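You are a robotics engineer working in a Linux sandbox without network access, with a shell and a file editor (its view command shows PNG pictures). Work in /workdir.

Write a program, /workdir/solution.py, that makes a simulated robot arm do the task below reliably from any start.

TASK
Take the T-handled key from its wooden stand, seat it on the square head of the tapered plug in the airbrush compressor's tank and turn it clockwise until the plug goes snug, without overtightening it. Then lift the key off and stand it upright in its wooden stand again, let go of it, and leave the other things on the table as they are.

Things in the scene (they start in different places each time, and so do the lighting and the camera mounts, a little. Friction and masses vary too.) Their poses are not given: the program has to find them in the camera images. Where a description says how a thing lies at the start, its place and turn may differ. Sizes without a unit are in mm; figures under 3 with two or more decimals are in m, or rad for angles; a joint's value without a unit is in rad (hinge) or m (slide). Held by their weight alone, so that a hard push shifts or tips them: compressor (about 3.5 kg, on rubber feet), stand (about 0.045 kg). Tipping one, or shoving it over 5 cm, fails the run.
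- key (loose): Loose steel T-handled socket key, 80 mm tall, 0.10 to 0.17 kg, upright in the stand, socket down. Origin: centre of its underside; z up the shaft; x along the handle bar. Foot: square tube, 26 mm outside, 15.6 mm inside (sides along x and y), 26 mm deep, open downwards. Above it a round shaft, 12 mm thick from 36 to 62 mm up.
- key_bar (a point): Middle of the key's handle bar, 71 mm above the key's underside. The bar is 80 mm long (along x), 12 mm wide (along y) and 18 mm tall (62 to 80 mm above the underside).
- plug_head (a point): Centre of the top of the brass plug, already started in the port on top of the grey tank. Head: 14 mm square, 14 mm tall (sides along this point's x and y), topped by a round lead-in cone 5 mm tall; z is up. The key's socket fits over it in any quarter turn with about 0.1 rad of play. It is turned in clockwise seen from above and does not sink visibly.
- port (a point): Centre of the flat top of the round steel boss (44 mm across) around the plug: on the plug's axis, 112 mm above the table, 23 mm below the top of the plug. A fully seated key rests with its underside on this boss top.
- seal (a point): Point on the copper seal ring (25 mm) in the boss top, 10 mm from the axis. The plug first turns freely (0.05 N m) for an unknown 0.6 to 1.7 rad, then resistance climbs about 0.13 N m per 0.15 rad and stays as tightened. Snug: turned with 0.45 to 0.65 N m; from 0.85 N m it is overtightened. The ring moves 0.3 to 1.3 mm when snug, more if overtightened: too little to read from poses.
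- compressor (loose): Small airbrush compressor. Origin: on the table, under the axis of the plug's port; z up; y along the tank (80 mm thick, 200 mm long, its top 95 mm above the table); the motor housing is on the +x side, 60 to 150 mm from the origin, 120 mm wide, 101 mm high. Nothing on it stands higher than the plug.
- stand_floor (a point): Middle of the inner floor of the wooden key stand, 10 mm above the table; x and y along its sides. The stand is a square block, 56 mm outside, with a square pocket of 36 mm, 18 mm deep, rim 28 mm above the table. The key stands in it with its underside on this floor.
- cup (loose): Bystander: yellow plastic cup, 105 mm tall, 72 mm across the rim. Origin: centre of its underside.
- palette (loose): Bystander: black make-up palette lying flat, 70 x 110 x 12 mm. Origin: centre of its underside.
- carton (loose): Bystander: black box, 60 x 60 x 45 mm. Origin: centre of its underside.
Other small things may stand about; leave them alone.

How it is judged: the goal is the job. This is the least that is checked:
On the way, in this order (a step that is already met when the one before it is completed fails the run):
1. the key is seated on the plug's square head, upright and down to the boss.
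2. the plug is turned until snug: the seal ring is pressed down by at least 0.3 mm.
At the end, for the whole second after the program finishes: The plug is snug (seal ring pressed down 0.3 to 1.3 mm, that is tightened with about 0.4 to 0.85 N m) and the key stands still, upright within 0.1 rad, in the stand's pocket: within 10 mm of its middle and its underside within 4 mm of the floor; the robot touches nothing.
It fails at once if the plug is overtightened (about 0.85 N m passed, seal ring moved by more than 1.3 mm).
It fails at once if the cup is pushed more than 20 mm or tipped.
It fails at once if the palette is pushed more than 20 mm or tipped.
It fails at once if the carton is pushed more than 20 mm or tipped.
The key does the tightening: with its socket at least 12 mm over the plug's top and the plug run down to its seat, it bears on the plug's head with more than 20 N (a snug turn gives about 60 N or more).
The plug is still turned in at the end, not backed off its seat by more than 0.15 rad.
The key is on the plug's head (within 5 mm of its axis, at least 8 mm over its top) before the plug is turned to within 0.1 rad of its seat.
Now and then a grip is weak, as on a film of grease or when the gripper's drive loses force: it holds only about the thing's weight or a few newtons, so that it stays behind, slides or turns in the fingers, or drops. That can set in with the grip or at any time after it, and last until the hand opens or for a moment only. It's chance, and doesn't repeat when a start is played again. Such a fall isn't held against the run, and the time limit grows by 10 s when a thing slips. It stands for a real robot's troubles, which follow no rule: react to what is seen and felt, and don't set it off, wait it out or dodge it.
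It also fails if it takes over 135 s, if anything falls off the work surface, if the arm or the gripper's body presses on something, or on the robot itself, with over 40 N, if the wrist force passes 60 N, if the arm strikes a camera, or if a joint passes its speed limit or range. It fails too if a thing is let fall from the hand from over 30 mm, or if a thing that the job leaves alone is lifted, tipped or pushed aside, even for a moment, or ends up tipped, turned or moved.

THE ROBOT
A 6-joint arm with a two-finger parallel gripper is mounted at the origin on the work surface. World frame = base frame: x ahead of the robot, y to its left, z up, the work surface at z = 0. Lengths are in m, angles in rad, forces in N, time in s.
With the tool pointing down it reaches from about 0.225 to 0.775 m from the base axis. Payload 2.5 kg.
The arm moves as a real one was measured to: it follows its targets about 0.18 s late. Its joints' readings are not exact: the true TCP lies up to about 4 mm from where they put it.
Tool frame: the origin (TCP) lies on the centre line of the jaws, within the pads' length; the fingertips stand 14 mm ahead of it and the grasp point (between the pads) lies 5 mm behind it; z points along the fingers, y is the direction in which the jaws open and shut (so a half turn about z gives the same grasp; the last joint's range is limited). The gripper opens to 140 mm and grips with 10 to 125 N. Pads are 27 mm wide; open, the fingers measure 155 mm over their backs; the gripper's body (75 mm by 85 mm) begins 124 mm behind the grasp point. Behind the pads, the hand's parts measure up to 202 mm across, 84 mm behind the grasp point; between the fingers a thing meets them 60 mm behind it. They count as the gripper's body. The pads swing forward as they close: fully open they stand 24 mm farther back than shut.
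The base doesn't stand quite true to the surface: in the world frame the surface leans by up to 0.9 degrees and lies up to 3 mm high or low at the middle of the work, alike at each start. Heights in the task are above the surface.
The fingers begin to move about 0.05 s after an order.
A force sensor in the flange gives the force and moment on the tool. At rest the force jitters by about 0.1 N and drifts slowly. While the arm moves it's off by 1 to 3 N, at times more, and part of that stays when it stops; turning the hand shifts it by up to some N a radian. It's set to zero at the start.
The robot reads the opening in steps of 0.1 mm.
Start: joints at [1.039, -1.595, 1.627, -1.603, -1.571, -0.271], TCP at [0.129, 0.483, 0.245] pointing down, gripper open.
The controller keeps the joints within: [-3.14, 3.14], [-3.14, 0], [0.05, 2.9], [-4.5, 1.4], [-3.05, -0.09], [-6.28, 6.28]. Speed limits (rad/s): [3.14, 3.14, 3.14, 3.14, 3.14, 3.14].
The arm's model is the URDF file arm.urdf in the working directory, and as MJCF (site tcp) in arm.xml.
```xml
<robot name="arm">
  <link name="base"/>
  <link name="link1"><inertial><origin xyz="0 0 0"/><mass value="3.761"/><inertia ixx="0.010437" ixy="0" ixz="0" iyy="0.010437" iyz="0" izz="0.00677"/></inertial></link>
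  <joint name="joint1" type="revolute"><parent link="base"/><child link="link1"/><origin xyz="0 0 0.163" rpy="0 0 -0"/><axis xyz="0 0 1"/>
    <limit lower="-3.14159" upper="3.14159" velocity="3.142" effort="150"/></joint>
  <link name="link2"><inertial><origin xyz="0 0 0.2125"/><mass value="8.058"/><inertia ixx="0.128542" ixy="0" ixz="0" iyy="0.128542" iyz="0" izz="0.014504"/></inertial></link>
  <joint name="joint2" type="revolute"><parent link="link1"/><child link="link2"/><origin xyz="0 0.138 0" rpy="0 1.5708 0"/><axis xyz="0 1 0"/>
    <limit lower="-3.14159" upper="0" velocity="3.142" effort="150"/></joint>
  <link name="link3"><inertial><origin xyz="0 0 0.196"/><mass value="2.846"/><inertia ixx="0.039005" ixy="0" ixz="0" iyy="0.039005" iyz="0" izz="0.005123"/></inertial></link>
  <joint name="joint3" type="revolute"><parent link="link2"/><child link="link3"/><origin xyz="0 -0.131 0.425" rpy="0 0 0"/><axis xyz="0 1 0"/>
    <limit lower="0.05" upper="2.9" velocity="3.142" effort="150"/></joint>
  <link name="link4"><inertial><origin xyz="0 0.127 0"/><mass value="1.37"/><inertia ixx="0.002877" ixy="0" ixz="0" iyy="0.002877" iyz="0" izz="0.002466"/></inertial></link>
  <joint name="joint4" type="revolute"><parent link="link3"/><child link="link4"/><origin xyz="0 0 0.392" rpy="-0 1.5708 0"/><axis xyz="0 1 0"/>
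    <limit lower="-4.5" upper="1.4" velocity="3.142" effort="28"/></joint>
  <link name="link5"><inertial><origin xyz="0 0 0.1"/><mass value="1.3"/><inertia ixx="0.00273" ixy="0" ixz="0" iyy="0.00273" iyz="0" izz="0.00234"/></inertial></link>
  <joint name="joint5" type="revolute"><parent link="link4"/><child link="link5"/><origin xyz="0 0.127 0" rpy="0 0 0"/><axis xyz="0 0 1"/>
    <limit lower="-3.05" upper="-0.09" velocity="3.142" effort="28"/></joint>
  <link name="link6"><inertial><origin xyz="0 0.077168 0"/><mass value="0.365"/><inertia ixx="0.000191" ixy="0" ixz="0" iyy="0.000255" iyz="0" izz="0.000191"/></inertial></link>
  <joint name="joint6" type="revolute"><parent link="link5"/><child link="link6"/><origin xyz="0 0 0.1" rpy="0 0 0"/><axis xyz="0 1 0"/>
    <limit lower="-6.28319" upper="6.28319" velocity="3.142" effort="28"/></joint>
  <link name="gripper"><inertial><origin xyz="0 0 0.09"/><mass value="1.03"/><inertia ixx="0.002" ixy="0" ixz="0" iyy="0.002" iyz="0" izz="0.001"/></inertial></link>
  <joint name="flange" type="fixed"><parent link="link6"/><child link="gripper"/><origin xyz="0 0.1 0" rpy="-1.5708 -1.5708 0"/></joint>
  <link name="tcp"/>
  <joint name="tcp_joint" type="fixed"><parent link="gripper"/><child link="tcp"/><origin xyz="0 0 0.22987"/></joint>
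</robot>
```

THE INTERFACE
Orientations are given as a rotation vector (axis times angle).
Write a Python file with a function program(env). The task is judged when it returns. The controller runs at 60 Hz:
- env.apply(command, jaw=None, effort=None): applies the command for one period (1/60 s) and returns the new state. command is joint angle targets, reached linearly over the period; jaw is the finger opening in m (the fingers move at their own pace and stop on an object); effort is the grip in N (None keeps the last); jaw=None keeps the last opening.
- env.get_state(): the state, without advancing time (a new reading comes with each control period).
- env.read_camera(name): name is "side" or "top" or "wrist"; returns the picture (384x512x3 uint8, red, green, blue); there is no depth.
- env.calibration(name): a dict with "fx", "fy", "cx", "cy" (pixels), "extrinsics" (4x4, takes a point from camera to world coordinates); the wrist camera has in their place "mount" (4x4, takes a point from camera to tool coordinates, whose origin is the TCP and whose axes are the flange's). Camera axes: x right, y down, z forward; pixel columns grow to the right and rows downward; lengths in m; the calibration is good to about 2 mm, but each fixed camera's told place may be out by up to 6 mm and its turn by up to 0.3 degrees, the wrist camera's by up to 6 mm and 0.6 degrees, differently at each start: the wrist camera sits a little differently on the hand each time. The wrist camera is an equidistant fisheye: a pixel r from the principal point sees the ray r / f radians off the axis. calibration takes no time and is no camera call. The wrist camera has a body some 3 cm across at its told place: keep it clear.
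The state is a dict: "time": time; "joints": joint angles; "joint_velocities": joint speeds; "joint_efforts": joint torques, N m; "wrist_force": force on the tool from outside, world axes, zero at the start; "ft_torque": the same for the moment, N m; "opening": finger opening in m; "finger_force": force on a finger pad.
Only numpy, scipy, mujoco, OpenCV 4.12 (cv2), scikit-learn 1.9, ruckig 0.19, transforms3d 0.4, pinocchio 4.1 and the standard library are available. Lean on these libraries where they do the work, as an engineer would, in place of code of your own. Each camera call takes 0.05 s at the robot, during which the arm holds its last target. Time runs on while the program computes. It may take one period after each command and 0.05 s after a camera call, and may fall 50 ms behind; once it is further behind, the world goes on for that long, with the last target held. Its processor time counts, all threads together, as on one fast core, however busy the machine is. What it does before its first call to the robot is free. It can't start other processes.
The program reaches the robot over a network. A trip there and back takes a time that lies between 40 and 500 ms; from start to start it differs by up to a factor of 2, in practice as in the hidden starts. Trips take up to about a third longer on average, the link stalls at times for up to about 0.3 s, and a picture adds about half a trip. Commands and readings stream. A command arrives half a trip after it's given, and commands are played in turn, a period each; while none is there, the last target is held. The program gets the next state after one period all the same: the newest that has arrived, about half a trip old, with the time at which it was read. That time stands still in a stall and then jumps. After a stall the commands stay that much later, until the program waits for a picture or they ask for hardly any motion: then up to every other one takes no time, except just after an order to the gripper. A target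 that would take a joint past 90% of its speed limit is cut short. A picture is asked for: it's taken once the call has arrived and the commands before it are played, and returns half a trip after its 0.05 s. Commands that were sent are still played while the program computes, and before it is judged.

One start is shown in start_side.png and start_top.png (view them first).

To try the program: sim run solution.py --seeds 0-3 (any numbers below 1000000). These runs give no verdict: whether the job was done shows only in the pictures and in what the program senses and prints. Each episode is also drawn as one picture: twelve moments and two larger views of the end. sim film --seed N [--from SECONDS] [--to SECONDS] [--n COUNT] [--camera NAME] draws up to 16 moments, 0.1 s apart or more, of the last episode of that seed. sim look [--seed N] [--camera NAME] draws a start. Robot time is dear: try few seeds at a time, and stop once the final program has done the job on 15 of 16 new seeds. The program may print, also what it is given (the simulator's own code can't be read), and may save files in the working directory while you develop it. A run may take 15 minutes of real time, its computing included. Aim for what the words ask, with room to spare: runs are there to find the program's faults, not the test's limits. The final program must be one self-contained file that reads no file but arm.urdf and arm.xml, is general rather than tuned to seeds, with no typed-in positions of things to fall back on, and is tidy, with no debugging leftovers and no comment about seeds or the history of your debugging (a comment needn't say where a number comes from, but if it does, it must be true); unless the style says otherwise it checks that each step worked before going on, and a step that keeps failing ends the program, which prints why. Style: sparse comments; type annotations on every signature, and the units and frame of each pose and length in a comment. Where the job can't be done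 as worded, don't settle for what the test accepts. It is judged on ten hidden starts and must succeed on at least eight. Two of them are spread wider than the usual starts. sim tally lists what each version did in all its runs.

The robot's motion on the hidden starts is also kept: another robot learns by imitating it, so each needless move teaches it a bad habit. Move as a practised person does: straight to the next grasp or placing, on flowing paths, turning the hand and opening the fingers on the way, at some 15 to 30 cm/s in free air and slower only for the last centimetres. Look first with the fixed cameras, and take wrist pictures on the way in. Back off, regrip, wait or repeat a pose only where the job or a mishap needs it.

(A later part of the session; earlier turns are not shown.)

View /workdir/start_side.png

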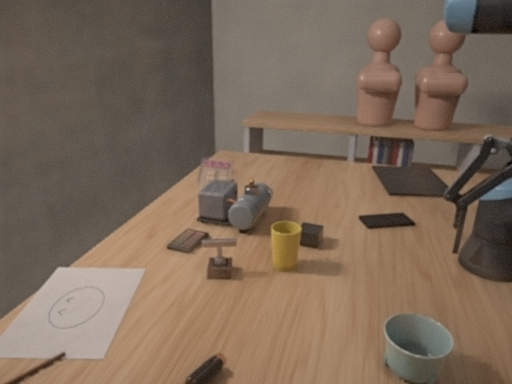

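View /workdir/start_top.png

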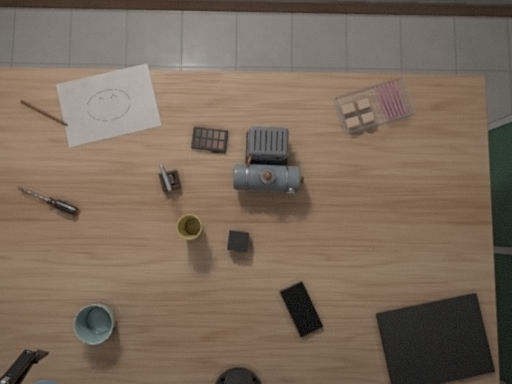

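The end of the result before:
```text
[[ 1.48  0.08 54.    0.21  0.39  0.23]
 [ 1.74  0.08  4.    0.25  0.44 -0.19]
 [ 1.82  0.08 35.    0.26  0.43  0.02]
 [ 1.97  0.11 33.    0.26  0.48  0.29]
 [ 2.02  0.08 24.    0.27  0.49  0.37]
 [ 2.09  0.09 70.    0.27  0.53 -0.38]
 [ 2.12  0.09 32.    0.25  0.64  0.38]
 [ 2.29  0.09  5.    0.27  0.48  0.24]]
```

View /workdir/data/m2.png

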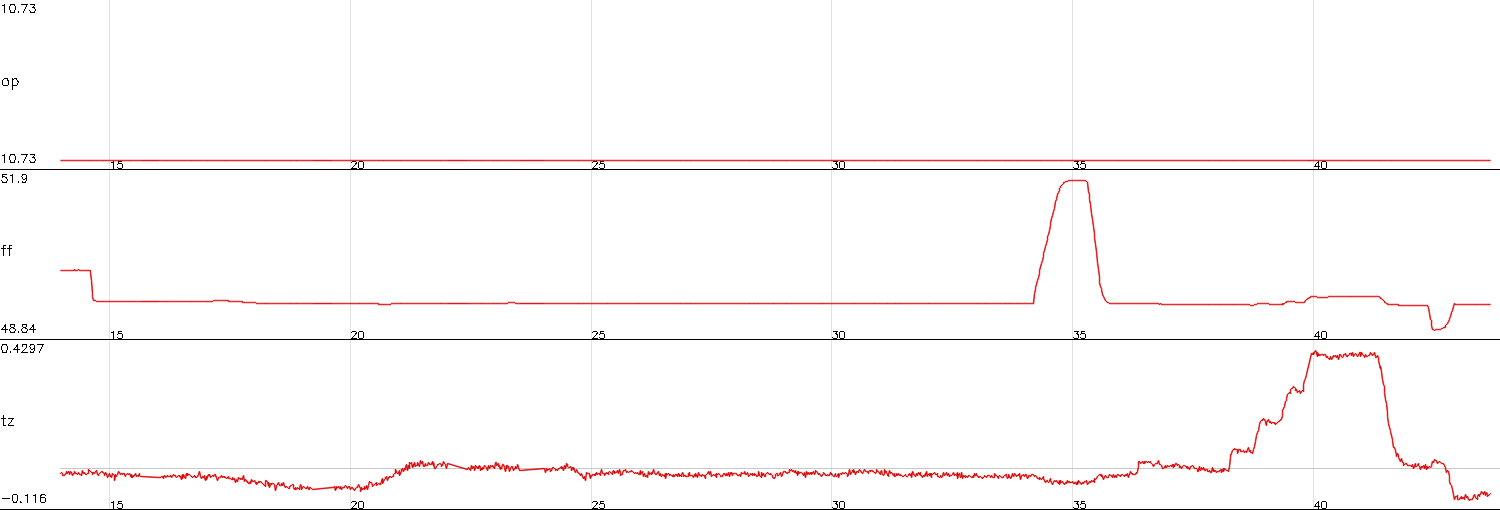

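```bash
cd /workdir; sed -i 's/, yaws\[np.argmax(\[ridge\[best\] for ridge in ridges\])\], score\[best\]\])/, yaws[np.argmax([ridge[best] for ridge in ridges])]])/' dev/see.py
cat > dev/act.py <<'E'


class Failed(Exception):
    """A step cannot be done; the job ends."""


class KeyLost(Exception):
    """The fingers have closed on nothing."""


def tool_pose(hand: Array) -> Array:
    """TCP pose (4x4, m, world) of a hand: (x, y, z in m, yaw, lean about the jaw axis in rad; world)."""
    pose = np.eye(4)
    pose[:3, :3] = Rotation.from_euler("ZYX", [hand[3], hand[4], np.pi]).as_matrix()
    pose[:3, 3] = hand[:3]
    return pose


def heading(yaw: float) -> Array:
    return np.array([np.cos(yaw), np.sin(yaw)])


def up(height: float) -> Array:
    return np.array([0, 0, height, 0, 0])


class Arm:
    """Streams hand poses (see tool_pose) to the robot and keeps its recent readings."""

    def __init__(self, env: Any) -> None:
        self.env = env
        self.states = deque([env.get_state()], maxlen=60)
        self.joints = np.array(self.state["joints"])
        pose = self.forward(self.joints)
        self.hand = np.r_[pose[:3, 3], np.arctan2(pose[1, 0], pose[0, 0]), 0.0]
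        self.velocity = np.zeros(5)
        self.jaw, self.effort = 0.14, CARRY_GRIP
        self.holding = False
        self.mount = env.calibration("wrist")["mount"]

    @property
    def state(self) -> dict[str, Any]:
        return self.states[-1]

    def recent(self, name: str, count: int) -> Array:
        return np.array([state[name] for state in list(self.states)[-count:]])

    def forward(self, joints: Array) -> Array:
        """TCP pose (4x4, m, world)."""
        DATA.qpos[:] = joints
        mujoco.mj_kinematics(MODEL, DATA)
        pose = np.eye(4)
        pose[:3, :3], pose[:3, 3] = DATA.site_xmat[0].reshape(3, 3), DATA.site_xpos[0]
        return pose

    def inverse(self, pose: Array, joints: Array) -> Array:
        """Joint angles (rad) near the given ones for a TCP pose (4x4, m, world)."""
        jacobian = np.zeros((6, 6))
        for _ in range(3):
            now = self.forward(joints)
            mujoco.mj_comPos(MODEL, DATA)
            mujoco.mj_jacSite(MODEL, DATA, jacobian[:3], jacobian[3:], 0)
            turn = Rotation.from_matrix(pose[:3, :3] @ now[:3, :3].T).as_rotvec()
            joints = joints + np.linalg.solve(jacobian, np.r_[pose[:3, 3] - now[:3, 3], turn])
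        return joints

    def measured(self) -> Array:
        """The hand's x, y, z (m) and yaw (rad) in the world, by the newest joint readings."""
        pose = self.forward(self.state["joints"])
        yaw = np.arctan2(pose[0, 1], -pose[1, 1])
        return np.r_[pose[:3, 3], self.hand[3] + wrap(yaw - self.hand[3], 2 * np.pi), self.hand[4]]

    def step(self, hand: Array) -> None:
        joints = self.inverse(tool_pose(hand), self.joints)
        if np.any(joints < MODEL.jnt_range[:, 0] + 0.02) or np.any(joints > MODEL.jnt_range[:, 1] - 0.02):
            raise Failed("the pose is out of the arm's range")
        self.velocity, self.hand, self.joints = (hand - self.hand) / TICK, hand, joints
        self.states.append(self.env.apply(joints, self.jaw, self.effort))
        if self.holding and self.state["opening"] < 0.005:
            self.holding = False
            self.brake()
            raise KeyLost

    def brake(self) -> None:
        velocity = self.velocity
        for share in np.linspace(1, 0, 12):
            self.step(self.hand + velocity * share * TICK)

    def wait(self, seconds: float) -> None:
        for _ in range(round(seconds / TICK)):
            self.step(self.hand)

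    def wait_for(self, done: Callable[[], bool], seconds: float) -> bool:
        for _ in range(round(seconds / TICK)):
            if done():
                return True
            self.step(self.hand)
        return False

    def move(self, *legs: tuple[Array, float], blend: float = 0.5) -> None:
        """Follow legs of (hand pose, speed in m/s), rounding corners and speed changes over `blend` s."""
        corners, times = [self.hand], [0.0]
        for hand, speed in legs:
            change = hand - corners[-1]
            times.append(times[-1] + max(np.linalg.norm(change[:3]) / speed, abs(change[3:]).max() / TURN_RATE, TICK))
            corners.append(hand)
        window = np.hanning(round(blend / TICK) + 2)[1:-1]
        clock = np.arange(2 - len(window), times[-1] / TICK + len(window)) * TICK
        path = [np.convolve(np.interp(clock, times, axis), window / window.sum(), "valid") for axis in np.transpose(corners)]
        for hand in np.transpose(path):
            self.step(hand)

    def picture(self, name: str, settle: float = 0.3) -> View:
        """A camera's view, posed in the world, once the arm has caught up with its target."""
        self.wait(settle)
        image, lens = self.env.read_camera(name).astype(np.float32), self.env.calibration(name)
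        self.states.append(self.env.get_state())
        if name == "wrist":
            return View(image, lens, self.forward(self.state["joints"]) @ self.mount, True)
        return View(image, lens, lens["extrinsics"], False)

    def push(self) -> float:
        """Upward force on the hand (N), with the sensor's offset still in it."""
        return float(np.median(self.recent("wrist_force", 3)[:, 2]))

    def lower(self, floor: float, unloaded: float, clear: tuple[float, float] = (0.0, 0.0)) -> bool:
        """Feel downwards until something is touched or the TCP is at `floor` (m, world).

        The target leads the measured height by a short way only, which bounds the force however
        late the readings are; once the TCP is below clear[0] it may run on to clear[1].
        """
        while self.push() - unloaded < TOUCH_FORCE:
            height = self.measured()[2]
            if height < floor:
                return False
            target = min(height - FEEL_LEAD, clear[1] if height < clear[0] else height)
            speed = np.clip((self.hand[2] - target) / 0.1, 0, 0.03)
            self.step(self.hand - up(speed * TICK))
        return True

    def rest(self, unloaded: float, gap: float) -> float:
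        """Back off to `gap` (m) above what was touched; returns the TCP's height (m, world) at the touch."""
        touch = self.measured()[2] + (self.push() - unloaded) * 2e-5
        self.move((np.r_[self.hand[:2], touch + gap, self.hand[3:]], 0.03), blend=0.12)
        return touch

    def torque(self) -> float:
        """Clockwise torque on the plug (N m): the wrist sensor, its drift taken from the last joint's effort."""
        times, first = np.unique(self.recent("time", 60), return_index=True)
        sensed, effort, speed = (self.recent(name, 60)[first, -1] for name in ("ft_torque", "joint_efforts", "joint_velocities"))
        drift = np.median(sensed - effort + MODEL.dof_armature[-1] * np.gradient(speed, times))
        return float(np.median(sensed[-3:]) - drift)


class Job:
    def __init__(self, env: Any) -> None:
        self.arm = Arm(env)
        self.port, self.stands = survey(self.arm.picture("top", 0))
        self.stand = self.stands[0]
        view = self.arm.picture("wrist", 0)
        self.arm.mount, found = true_mount(view.image, view.lens)
        print("mount", found)
        self.tightness = 0.0
        self.hang = GRIP_HEIGHT

    def over(self, place: Array, height: float, yaw: float) -> Array:
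        """Hand pose that holds the key's underside `height` (m) above a place (m, world)."""
        return np.r_[place[:2], place[2] + height + self.hang, yaw, 0.0]

    def hover(self, key: Array) -> None:
        arm = self.arm
        arm.jaw = OPEN_JAW
        radial = np.arctan2(key[1], key[0])
        above = np.r_[key[:2], key[2] + HOVER, radial + wrap(key[3] - radial, np.pi), 0]
        way = arm.hand - above
        share = min(0.5, 0.09 / np.linalg.norm(way[:2]))
        near = above + share * way
        near[2] = above[2] + 0.06
        arm.move((near, FAST), (above, FAST))

    def grasp(self, key: Array) -> None:
        arm = self.arm
        self.hang = GRIP_HEIGHT
        grip = self.over(key, 0, arm.hand[3] + wrap(key[3] - arm.hand[3], np.pi))
        arm.move((grip + up(0.035), 0.15), (grip, 0.12), blend=0.35)
        arm.wait(0.1)
        arm.jaw, arm.effort = 0.0, CARRY_GRIP
        arm.wait_for(lambda: arm.state["opening"] < 0.014, 1.5)
        arm.holding = True

    def carry(self, place: Array, height: float, yaw: float, short: float, clear: float) -> None:
        arm = self.arm
        way = place[:2] - arm.hand[:2]
        bearing = yaw + np.clip(wrap(np.arctan2(way[1], way[0]) - yaw, 2 * np.pi), -1.3, 1.3)
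        look = self.over(place, height, yaw)
        look[:2] -= short * heading(bearing)
        out = arm.hand + up(clear)
        across = out + (look - out) * min(0.5, 0.05 / np.linalg.norm(way))
        across[2] = max(look[2], out[2])
        arm.move((arm.hand + up(0.025), 0.1), (out, FAST), (across, FAST), (look, FAST))

    def run(self) -> None:
        arm = self.arm
        self.hover(self.stand + [0, 0, STAND_FLOOR, 0])
        view = arm.picture("wrist")
        bar_yaw = self.stand[3]
        self.stand, found = fit_stand(view, self.stand, 0.02, 0.4)
        key, seen = fit_key(view, np.r_[self.stand[:2], self.stand[2] + STAND_FLOOR, bar_yaw], 0.008, 0.3)
        print("stand", self.stand.round(4), found, "key", key.round(4), seen)
        self.grasp(key)
        way = self.port[:2] - key[:2]
        bearing = np.arctan2(way[1], way[0])
        yaw = arm.hand[3]
        off = wrap(bearing - yaw, 2 * np.pi)
        self.carry(self.port, PLUG_TOP + 0.025, yaw + off - np.clip(off, -1.3, 1.3), 0.055, 0.105)
        self.port, found = fit_port(arm.picture("wrist"), self.port)
        print("port", self.port.round(4), found)
        yaw = arm.hand[3] + wrap(self.port[3] - arm.hand[3], np.pi / 2)
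        arm.move((self.over(self.port, PLUG_TOP + 0.014, yaw), 0.15), (self.over(self.port, PLUG_TOP + 0.001, yaw), 0.04), blend=0.4)
        unloaded = float(np.median(arm.recent("wrist_force", 30)[:, 2]))
        seat = self.port[2] + self.hang
        touched = arm.lower(seat - 0.008, unloaded, (seat + HEAD_SHOULDER - 0.004, seat + 0.001))
        touch = arm.rest(unloaded, 0.0006)
        print("touch", touched, touch - seat, arm.state["time"])
        if touch - seat > 0.008:
            raise Failed("blocked")
        arm.effort = TURN_GRIP
        start = target = arm.hand[3]
        rate = 0.0
        while self.tightness < 0.47 or arm.hand[3] - target > 0.004:
            self.tightness = max(self.tightness, arm.torque())
            if self.tightness < 0.47:
                target = min(target, arm.measured()[3] - (SNUG - self.tightness) / STIFFENING)
            if self.tightness > 0.6 or start - arm.hand[3] > 3:
                break
            rate = min(rate + 3 * TICK, 0.9, (arm.hand[3] - target) / 0.12)
            arm.step(arm.hand - np.array([0, 0, 0, rate * TICK, 0]))
        print("tight", self.tightness, start - arm.hand[3], arm.state["time"])
        arm.wait(0.15)
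        arm.move((arm.hand + [0, 0, 0, 0.24, 0], FAST), blend=0.3)
        arm.effort = CARRY_GRIP
        way = self.stand[:2] - arm.hand[:2]
        bearing = np.arctan2(way[1], way[0])
        yaws = [y for y in self.stand[3] + np.arange(-5, 6) * np.pi / 2 if abs(wrap(bearing - y, 2 * np.pi)) < 1.5 and abs(y) < 4.7]
        yaw = min(yaws, key=lambda y: abs(y - arm.hand[3]))
        self.carry(self.stand, 0.15, yaw, 0.07, 0.04)
        stand, found = fit_stand(arm.picture("wrist"), self.stand, 0.02, 0.16)
        print("stand again", (stand - self.stand).round(4), found)
        arm.move((self.over(self.stand, 0.115, yaw), 0.2), (self.over(self.stand, 0.035, yaw), 0.2), (self.over(self.stand, STAND_FLOOR + 0.004, yaw), 0.07), blend=0.4)
        arm.wait(0.1)
        unloaded = float(np.median(arm.recent("wrist_force", 40)[:, 2]))
        floor = self.stand[2] + STAND_FLOOR + self.hang
        touched = arm.lower(floor - 0.008, unloaded)
        touch = arm.rest(unloaded, 0.0)
        print("touch", touched, touch - floor, arm.state["time"])
        arm.holding, arm.jaw = False, OPEN_JAW
        arm.wait(0.2)
        arm.move((arm.hand + up(HOVER - self.hang), 0.15), blend=0.4)
        view = arm.picture("wrist")
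        stand, found = fit_stand(view, self.stand, 0.01, 0.16)
        key, seen = fit_key(view, np.r_[stand[:2], stand[2] + STAND_FLOOR, yaw], 0.008, 0.3)
        print("end", (stand - self.stand).round(4), found, (key - stand).round(4), seen)


def program(env: Any) -> None:
    try:
        Job(env).run()
    except Failed as reason:
        print("Stopped:", reason)
    except KeyLost:
        print("LOST", env.get_state()["time"])
E
python - <<'E'
s=open('dev/see.py').read()
s=s.replace("from dataclasses","from collections import deque\nfrom dataclasses")
s=s.replace("# Heights in m: above the key","""MODEL = mujoco.MjModel.from_xml_path("arm.xml")
DATA = mujoco.MjData(MODEL)
TICK = 1 / 60  # s

FAST, TURN_RATE = 0.27, 1.5  # m/s, rad/s
OPEN_JAW = 0.045  # m
CARRY_GRIP, TURN_GRIP = 22.0, 55.0  # N
GRIP_HEIGHT, HOVER = 0.058, 0.118  # m, TCP above the key's underside
TOUCH_FORCE, FEEL_LEAD = 5.0, 0.0022  # N, m
SNUG, STIFFENING = 0.52, 0.13 / 0.15  # N m, N m/rad

# Heights in m: above the key""")
open('dev/see.py','w').write(s)
E
cat dev/see.py dev/act.py > solution.py
cat > dev/rec.py <<'E'
import sys,pickle,time,os,numpy as np
sys.path.insert(0,'/workdir')
import solution
class Rec:
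    def __init__(s,env): s.env=env;s.log=[];s.pics=[];s.cal={n:env.calibration(n) for n in('top','side','wrist')};s.last=None
    def apply(s,q,jaw=None,effort=None):
        st=s.env.apply(q,jaw,effort);s.log.append((np.array(q),jaw,effort,st));return st
    def get_state(s): return s.env.get_state()
    def calibration(s,n): return s.env.calibration(n)
    def read_camera(s,n):
        im=s.env.read_camera(n);s.pics.append(dict(name=n,im=im,st=s.env.get_state(),i=len(s.log)));return im
def program(env,make=Rec):
    r=make(env)
    try: solution.program(r)
    finally:
        f='data/run_%d.pkl'%(time.time()*100%1e8);print('LOG',f)
        ff=np.array([l[3]['finger_force'] for l in r.log]);
        pickle.dump(dict(log=r.log,pics=r.pics,cal=r.cal),open(f,'wb'))
E
cat > dev/show.py <<'E'
import sys;sys.path.insert(0,'/workdir/dev');from infra import *;from plot import *;import glob,pickle,cv2
d=pickle.load(open(glob.glob('data/run_*%s.pkl'%sys.argv[1])[0],'rb'));a,b=(map(float,sys.argv[2:4]) if len(sys.argv)>2 else (0,999))
L=[l for l in d['log'] if a<l[3]['time']<b];t=np.array([l[3]['time'] for l in L]);g=lambda k:np.array([l[3][k] for l in L]);T=np.array([fk(l[3]['joints']) for l in L])
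sp=np.linalg.norm(T[6:,:3,3]-T[:-6,:3,3],axis=1)/np.maximum(t[6:]-t[:-6],.05)
plot(t,[('z',T[:,2,3]*1e3),('v',np.r_[[0]*3,sp,[0]*3]),('yaw',np.unwrap(np.arctan2(T[:,0,1],-T[:,1,1]))),('F',g('wrist_force')),('M',g('ft_torque')[:,:2]),('Tz',np.c_[g('ft_torque')[:,2],np.clip(g('joint_efforts')[:,5],-.1,.7)]),('op',np.minimum(g('opening'),.014)*1e3),('ff',g('finger_force'))],'data/m2.png',H=135)
ims=[p['im'][...,::-1] for p in d['pics']]
while len(ims)%4: ims.append(ims[0]*0)
cv2.imwrite('data/m.png',np.vstack([np.hstack(ims[i:i+4]) for i in range(0,len(ims),4)]))
E
sim run dev/rec.py --seeds 4-7
```

```text
seed 4: ran (25.12 s, 0.34 s of it while the program computed)
  peaks (forces smoothed over 0.04 s; joint_speed as a share of its limit): {'wrist_N': 56.09, 'joint_speed': 0.46}
  printed:
    mount 0.9722222222222222
    stand [ 0.5402  0.3111 -0.0084  2.7524] 0.8125 key [5.4140e-01 3.1380e-01 2.4000e-03 2.7301e+00] 0.8125
    port [ 0.4764 -0.116   0.1081  0.9966] 0.8984375
    touch True 0.006180957792935898 13.775
    tight 0.47179802208529065 1.9740964691792078 16.5083
    stand again [ 0.0032 -0.0013 -0.0059 -0.0176] 0.75
    touch True 0.005325522283776932 21.9833
    end [ 0.0011 -0.0026 -0.0022 -0.0036] 0.625 [ 1.6000e-03  3.6000e-03  1.1000e-02 -6.3027e+00] 0.78125
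    LOG data/run_21532944.pkl
seed 5: ran (29.57 s, 0.34 s of it while the program computed)
  peaks (forces smoothed over 0.04 s; joint_speed as a share of its limit): {'wrist_N': 22.2, 'joint_speed': 0.53}
  printed:
    mount 0.9513888888888888
    stand [ 0.5712 -0.3119 -0.0034  2.5851] 0.8125 key [ 0.5742 -0.3112  0.0077  2.5886] 0.9375
    port [0.4488 0.15   0.1084 1.3663] 0.9921875
    touch True -0.0035239450295107555 17.2167
    tight 0.49964020625783995 1.8373772868680214 19.8083
    stand again [ 0.0003 -0.0013  0.0021  0.0048] 0.96875
    touch True 0.0016770923953522698 26.4083
    end [ 0.0007 -0.0004  0.0025  0.0007] 0.9375 [ 3.0000e-04  5.0000e-04  9.9000e-03 -4.7038e+00] 0.90625
    LOG data/run_21533183.pkl
seed 6: ran (15.42 s, 0.34 s of it while the program computed)
  peaks (forces smoothed over 0.04 s; joint_speed as a share of its limit): {'wrist_N': 5.43, 'joint_speed': 0.24}
  printed:
    mount 0.9861111111111112
    stand [ 0.4934  0.2038 -0.0062  2.9308] 0.8125 key [0.4922 0.2041 0.004  2.792 ] 0.8125
    port [ 0.493  -0.2346  0.1119  0.8233] 0.984375
    touch True 0.016924079081942378 13.7417
    Stopped: blocked
    LOG data/run_21531349.pkl
seed 7: ran (10.57 s, 0.27 s of it while the program computed)
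  peaks (forces smoothed over 0.04 s; joint_speed as a share of its limit): {'wrist_N': 3.91, 'joint_speed': 0.26}
  printed:
    mount 0.9375
    stand [ 0.5053 -0.2469 -0.0032  0.3772] 0.875 key [ 0.5069 -0.2461  0.0078  0.3126] 0.84375
    LOST 8.8417
    LOG data/run_21532511.pkl
seed 4 drawn, picture: /workdir/pics/film_10_4.png
seed 5 drawn, picture: /workdir/pics/film_10_5.png
seed 6 drawn, picture: /workdir/pics/film_10_6.png
seed 7 drawn, picture: /workdir/pics/film_10_7.png
4 run
```

```bash
cd /workdir; for r in 2944 1349 2511; do python dev/show.py $r; cp data/m.png data/a$r.png; cp data/m2.png data/b$r.png; done; python -c "
import cv2,numpy as np
cv2.imwrite('data/m.png',np.vstack([cv2.imread('data/a2944.png'),cv2.imread('data/a1349.png')]))"; sim film --seed 7 --from 7.5 --to 10.5 --n 12
```

View /workdir/data/b2944.png

View /workdir/data/m.png

View /workdir/data/b2511.png

View /workdir/pics/film_10_7.png

```text
picture: /workdir/pics/part_0_7.png
```

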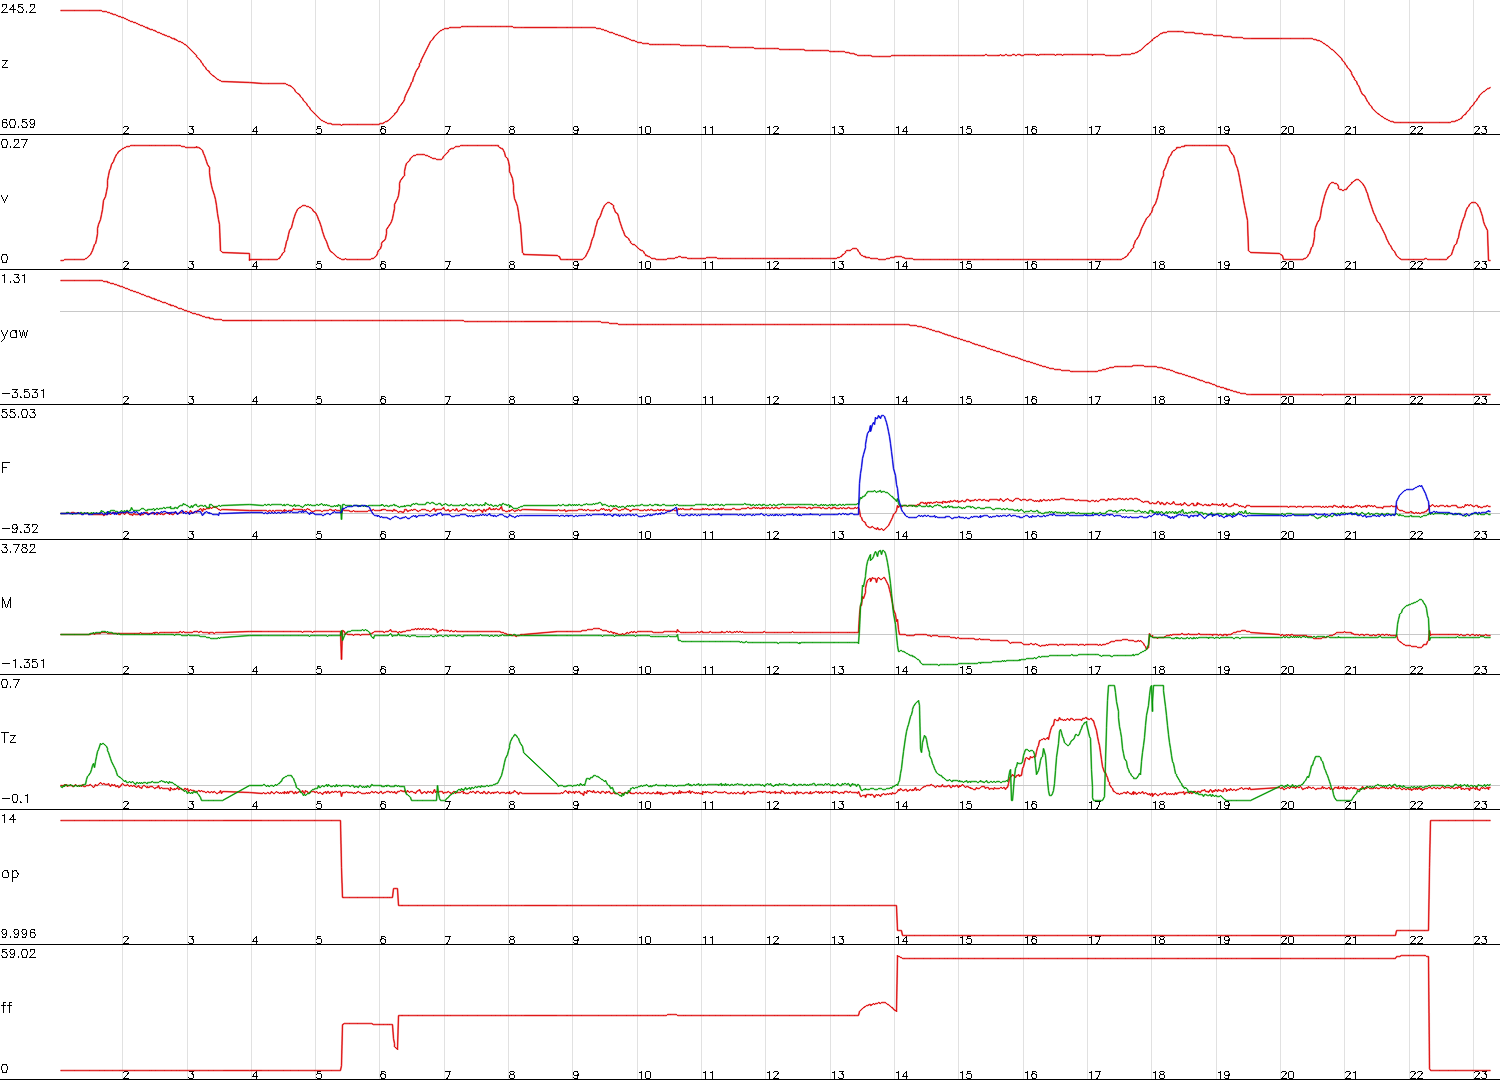

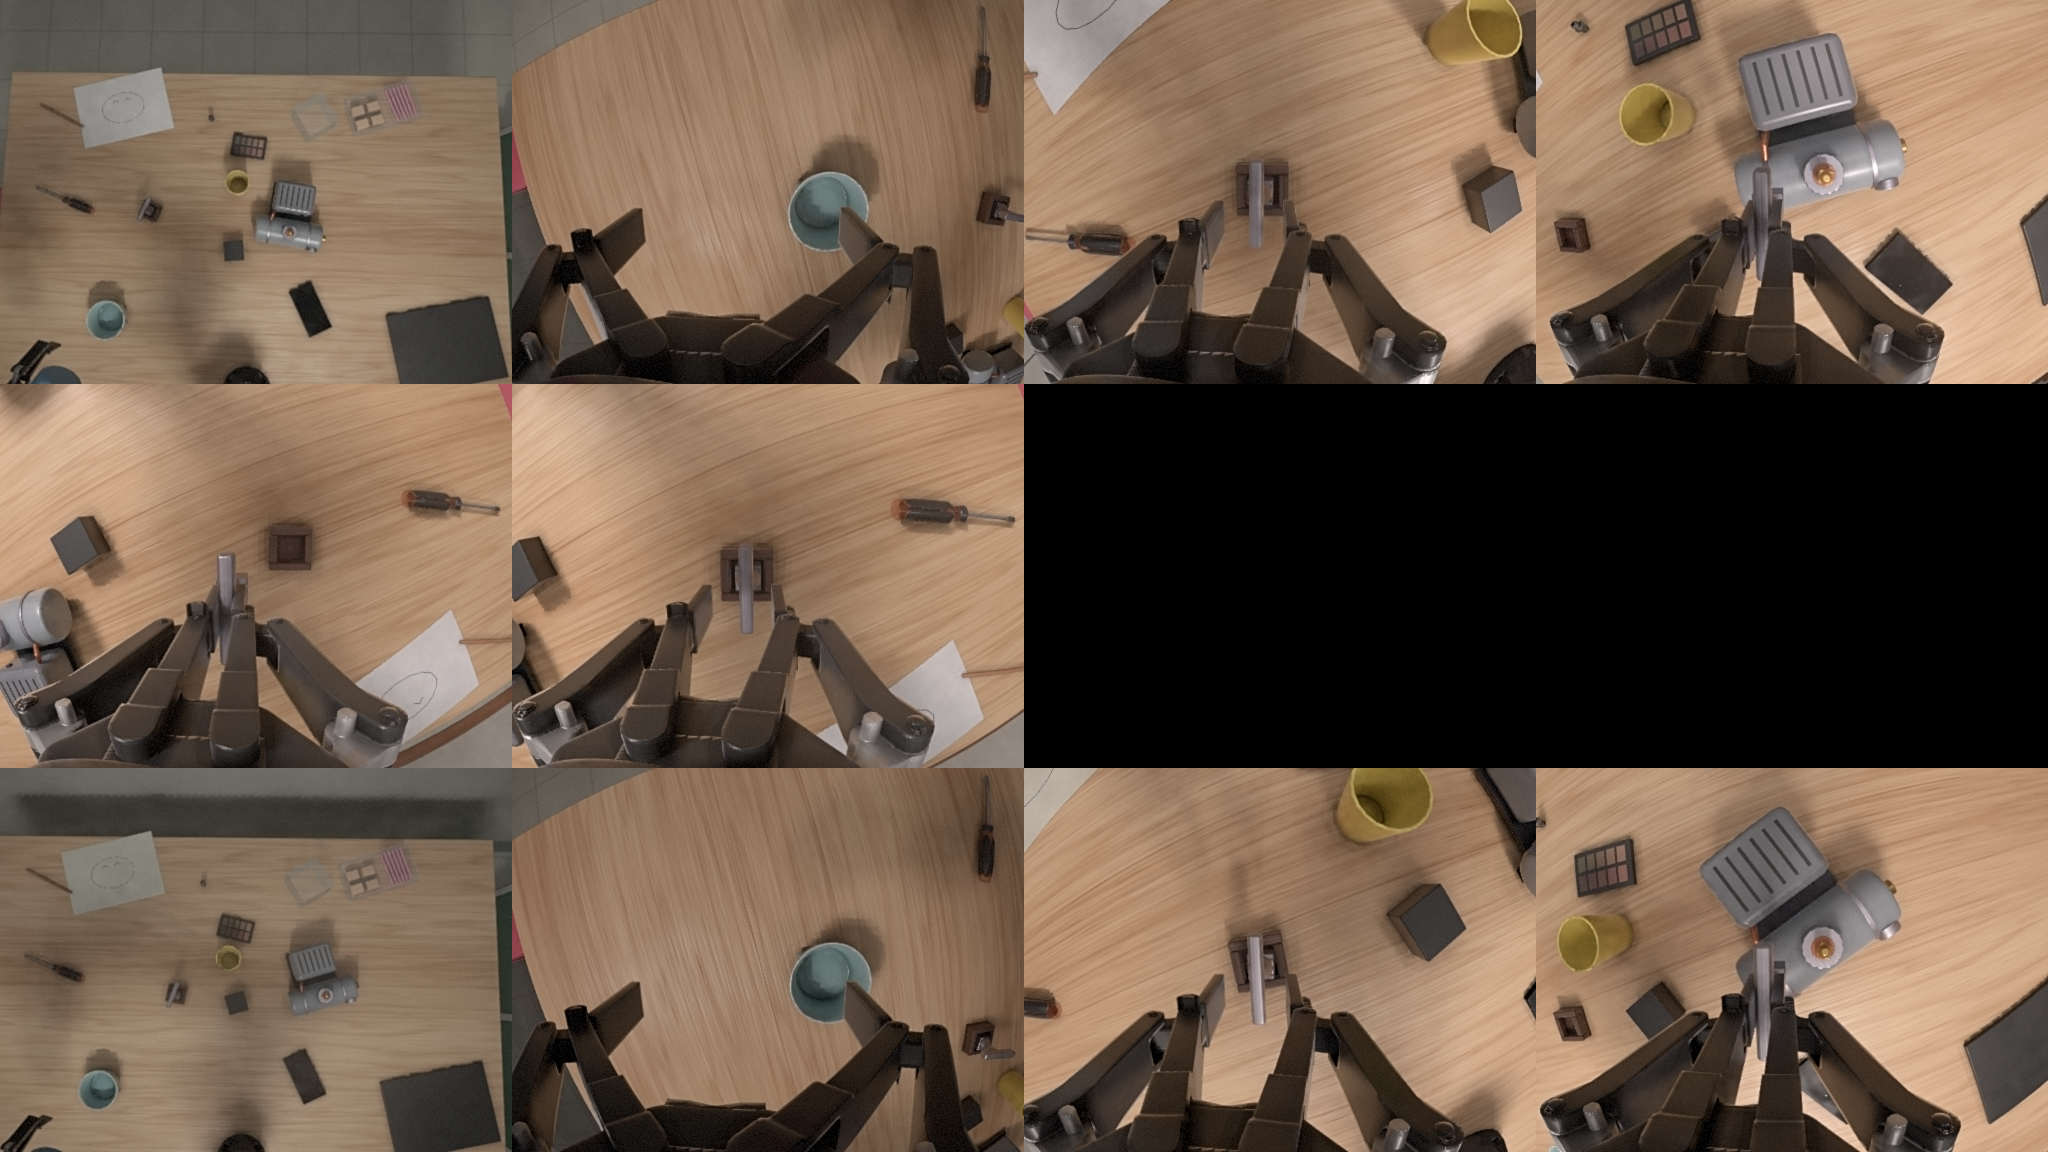

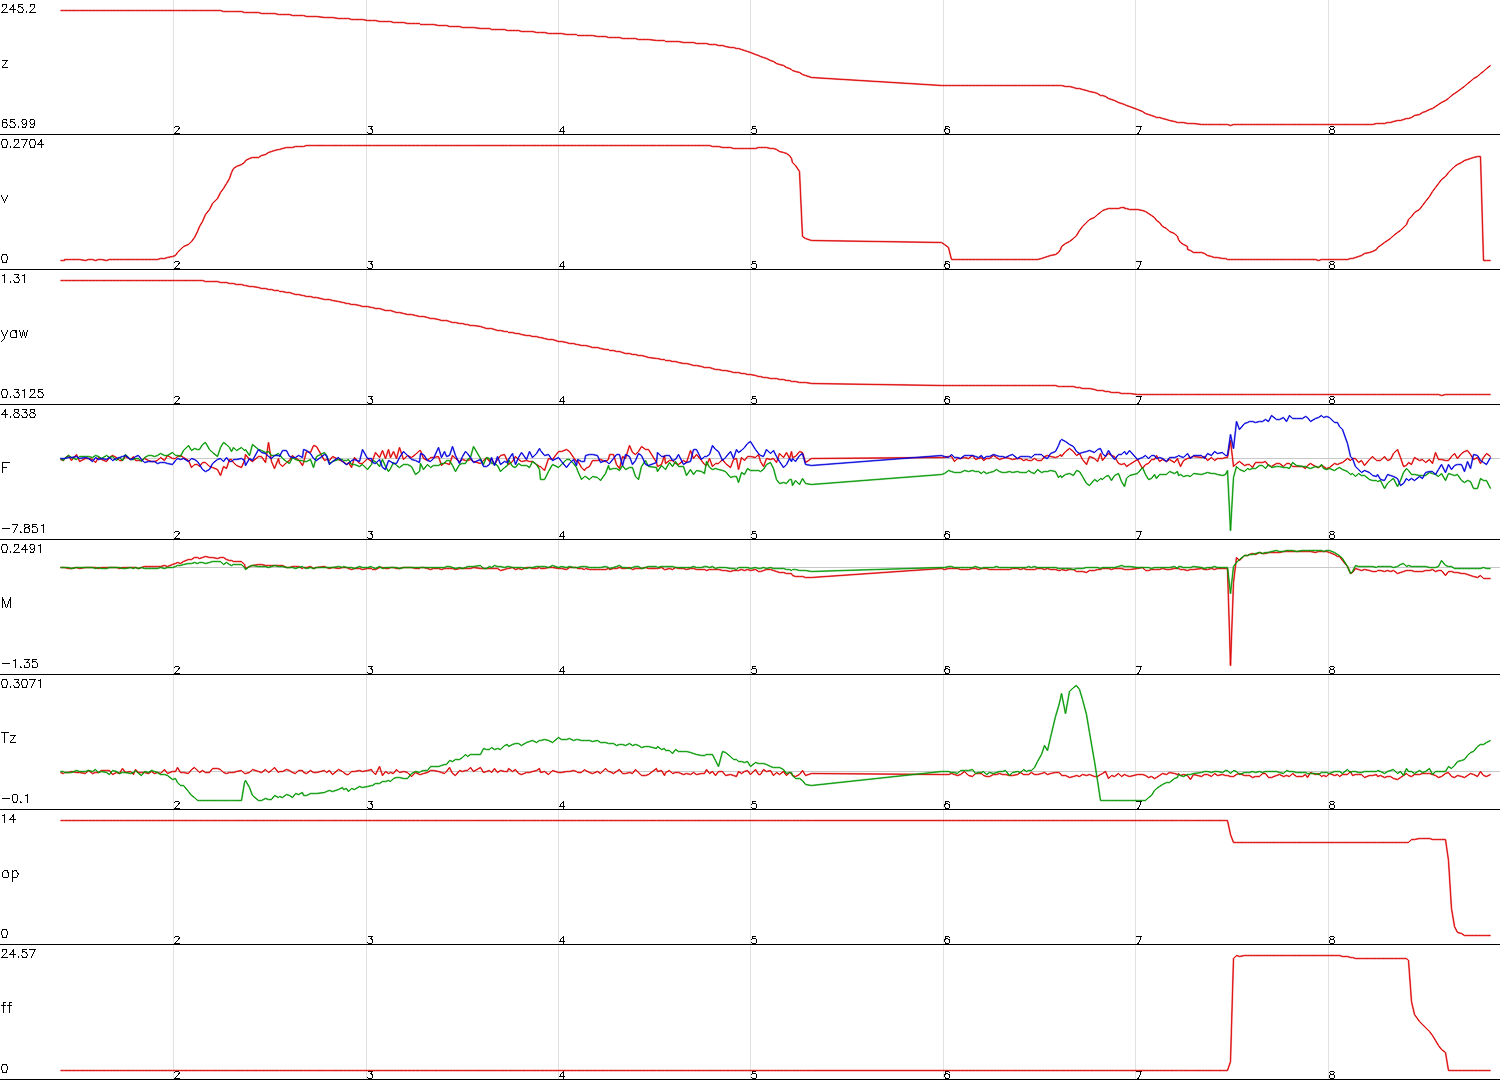

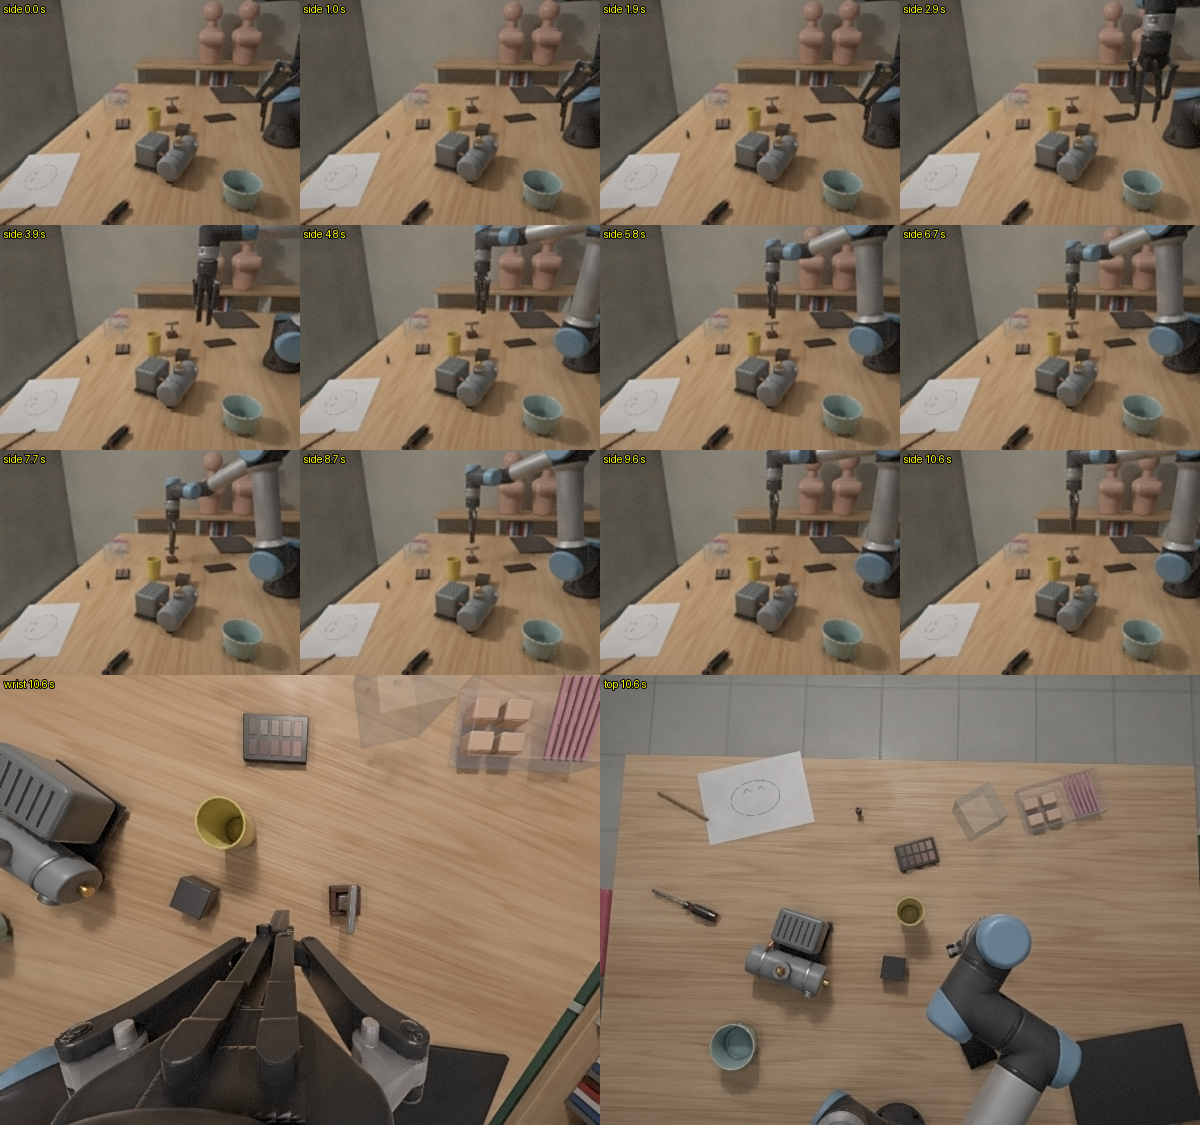

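```bash
cd /workdir; cat > dev/replay.py <<'E'
import sys;sys.path.insert(0,'/workdir');sys.path.insert(0,'/workdir/dev')
from solution import *
from infra import fk
from draw import tile,box,T4,sheet
import pickle,glob,time
np.set_printoptions(suppress=True,linewidth=170,precision=2)
def load(f):
    d=pickle.load(open(f,'rb'));W=[p for p in d['pics'] if p['name']=='wrist'];c=d['cal']
    M,_=true_mount(W[0]['im'].astype('f4'),c['wrist']);d['M']=M
    d['top']=View(d['pics'][0]['im'].astype('f4'),c['top'],c['top']['extrinsics'],False)
    d['W']=W;d['V']=[View(p['im'].astype('f4'),c['wrist'],fk(p['st']['joints'])@M,True) for p in W];return d
E
cat > dev/t8.py <<'E'
from replay import *
ts=[]
for f in sorted(glob.glob('data/run_*')):
    d=load(f)
    if len(d['V'])<3: continue
    p,_=survey(d['top']);v=d['V'][2];q,fo=fit_port(v,p);print(f,q*1e3,fo)
    ts+=[tile(v,q[:3],[],26,9),tile(v,q[:3],[(T4(q),box(.007,.007,.018),(0,255,0))],26,9)]
sheet(ts,'data/m.png')
E
python dev/t8.py; cp data/b1349.png data/m2.png
```

View /workdir/data/m.png

View /workdir/data/m2.png

```text
data/run_21531349.pkl [ 493.01 -234.65  111.9   823.28] 0.984375
data/run_21532944.pkl [ 476.37 -115.95  108.11  996.6 ] 0.8984375
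data/run_21533183.pkl [ 448.82  150.02  108.44 1366.35] 0.9921875
```

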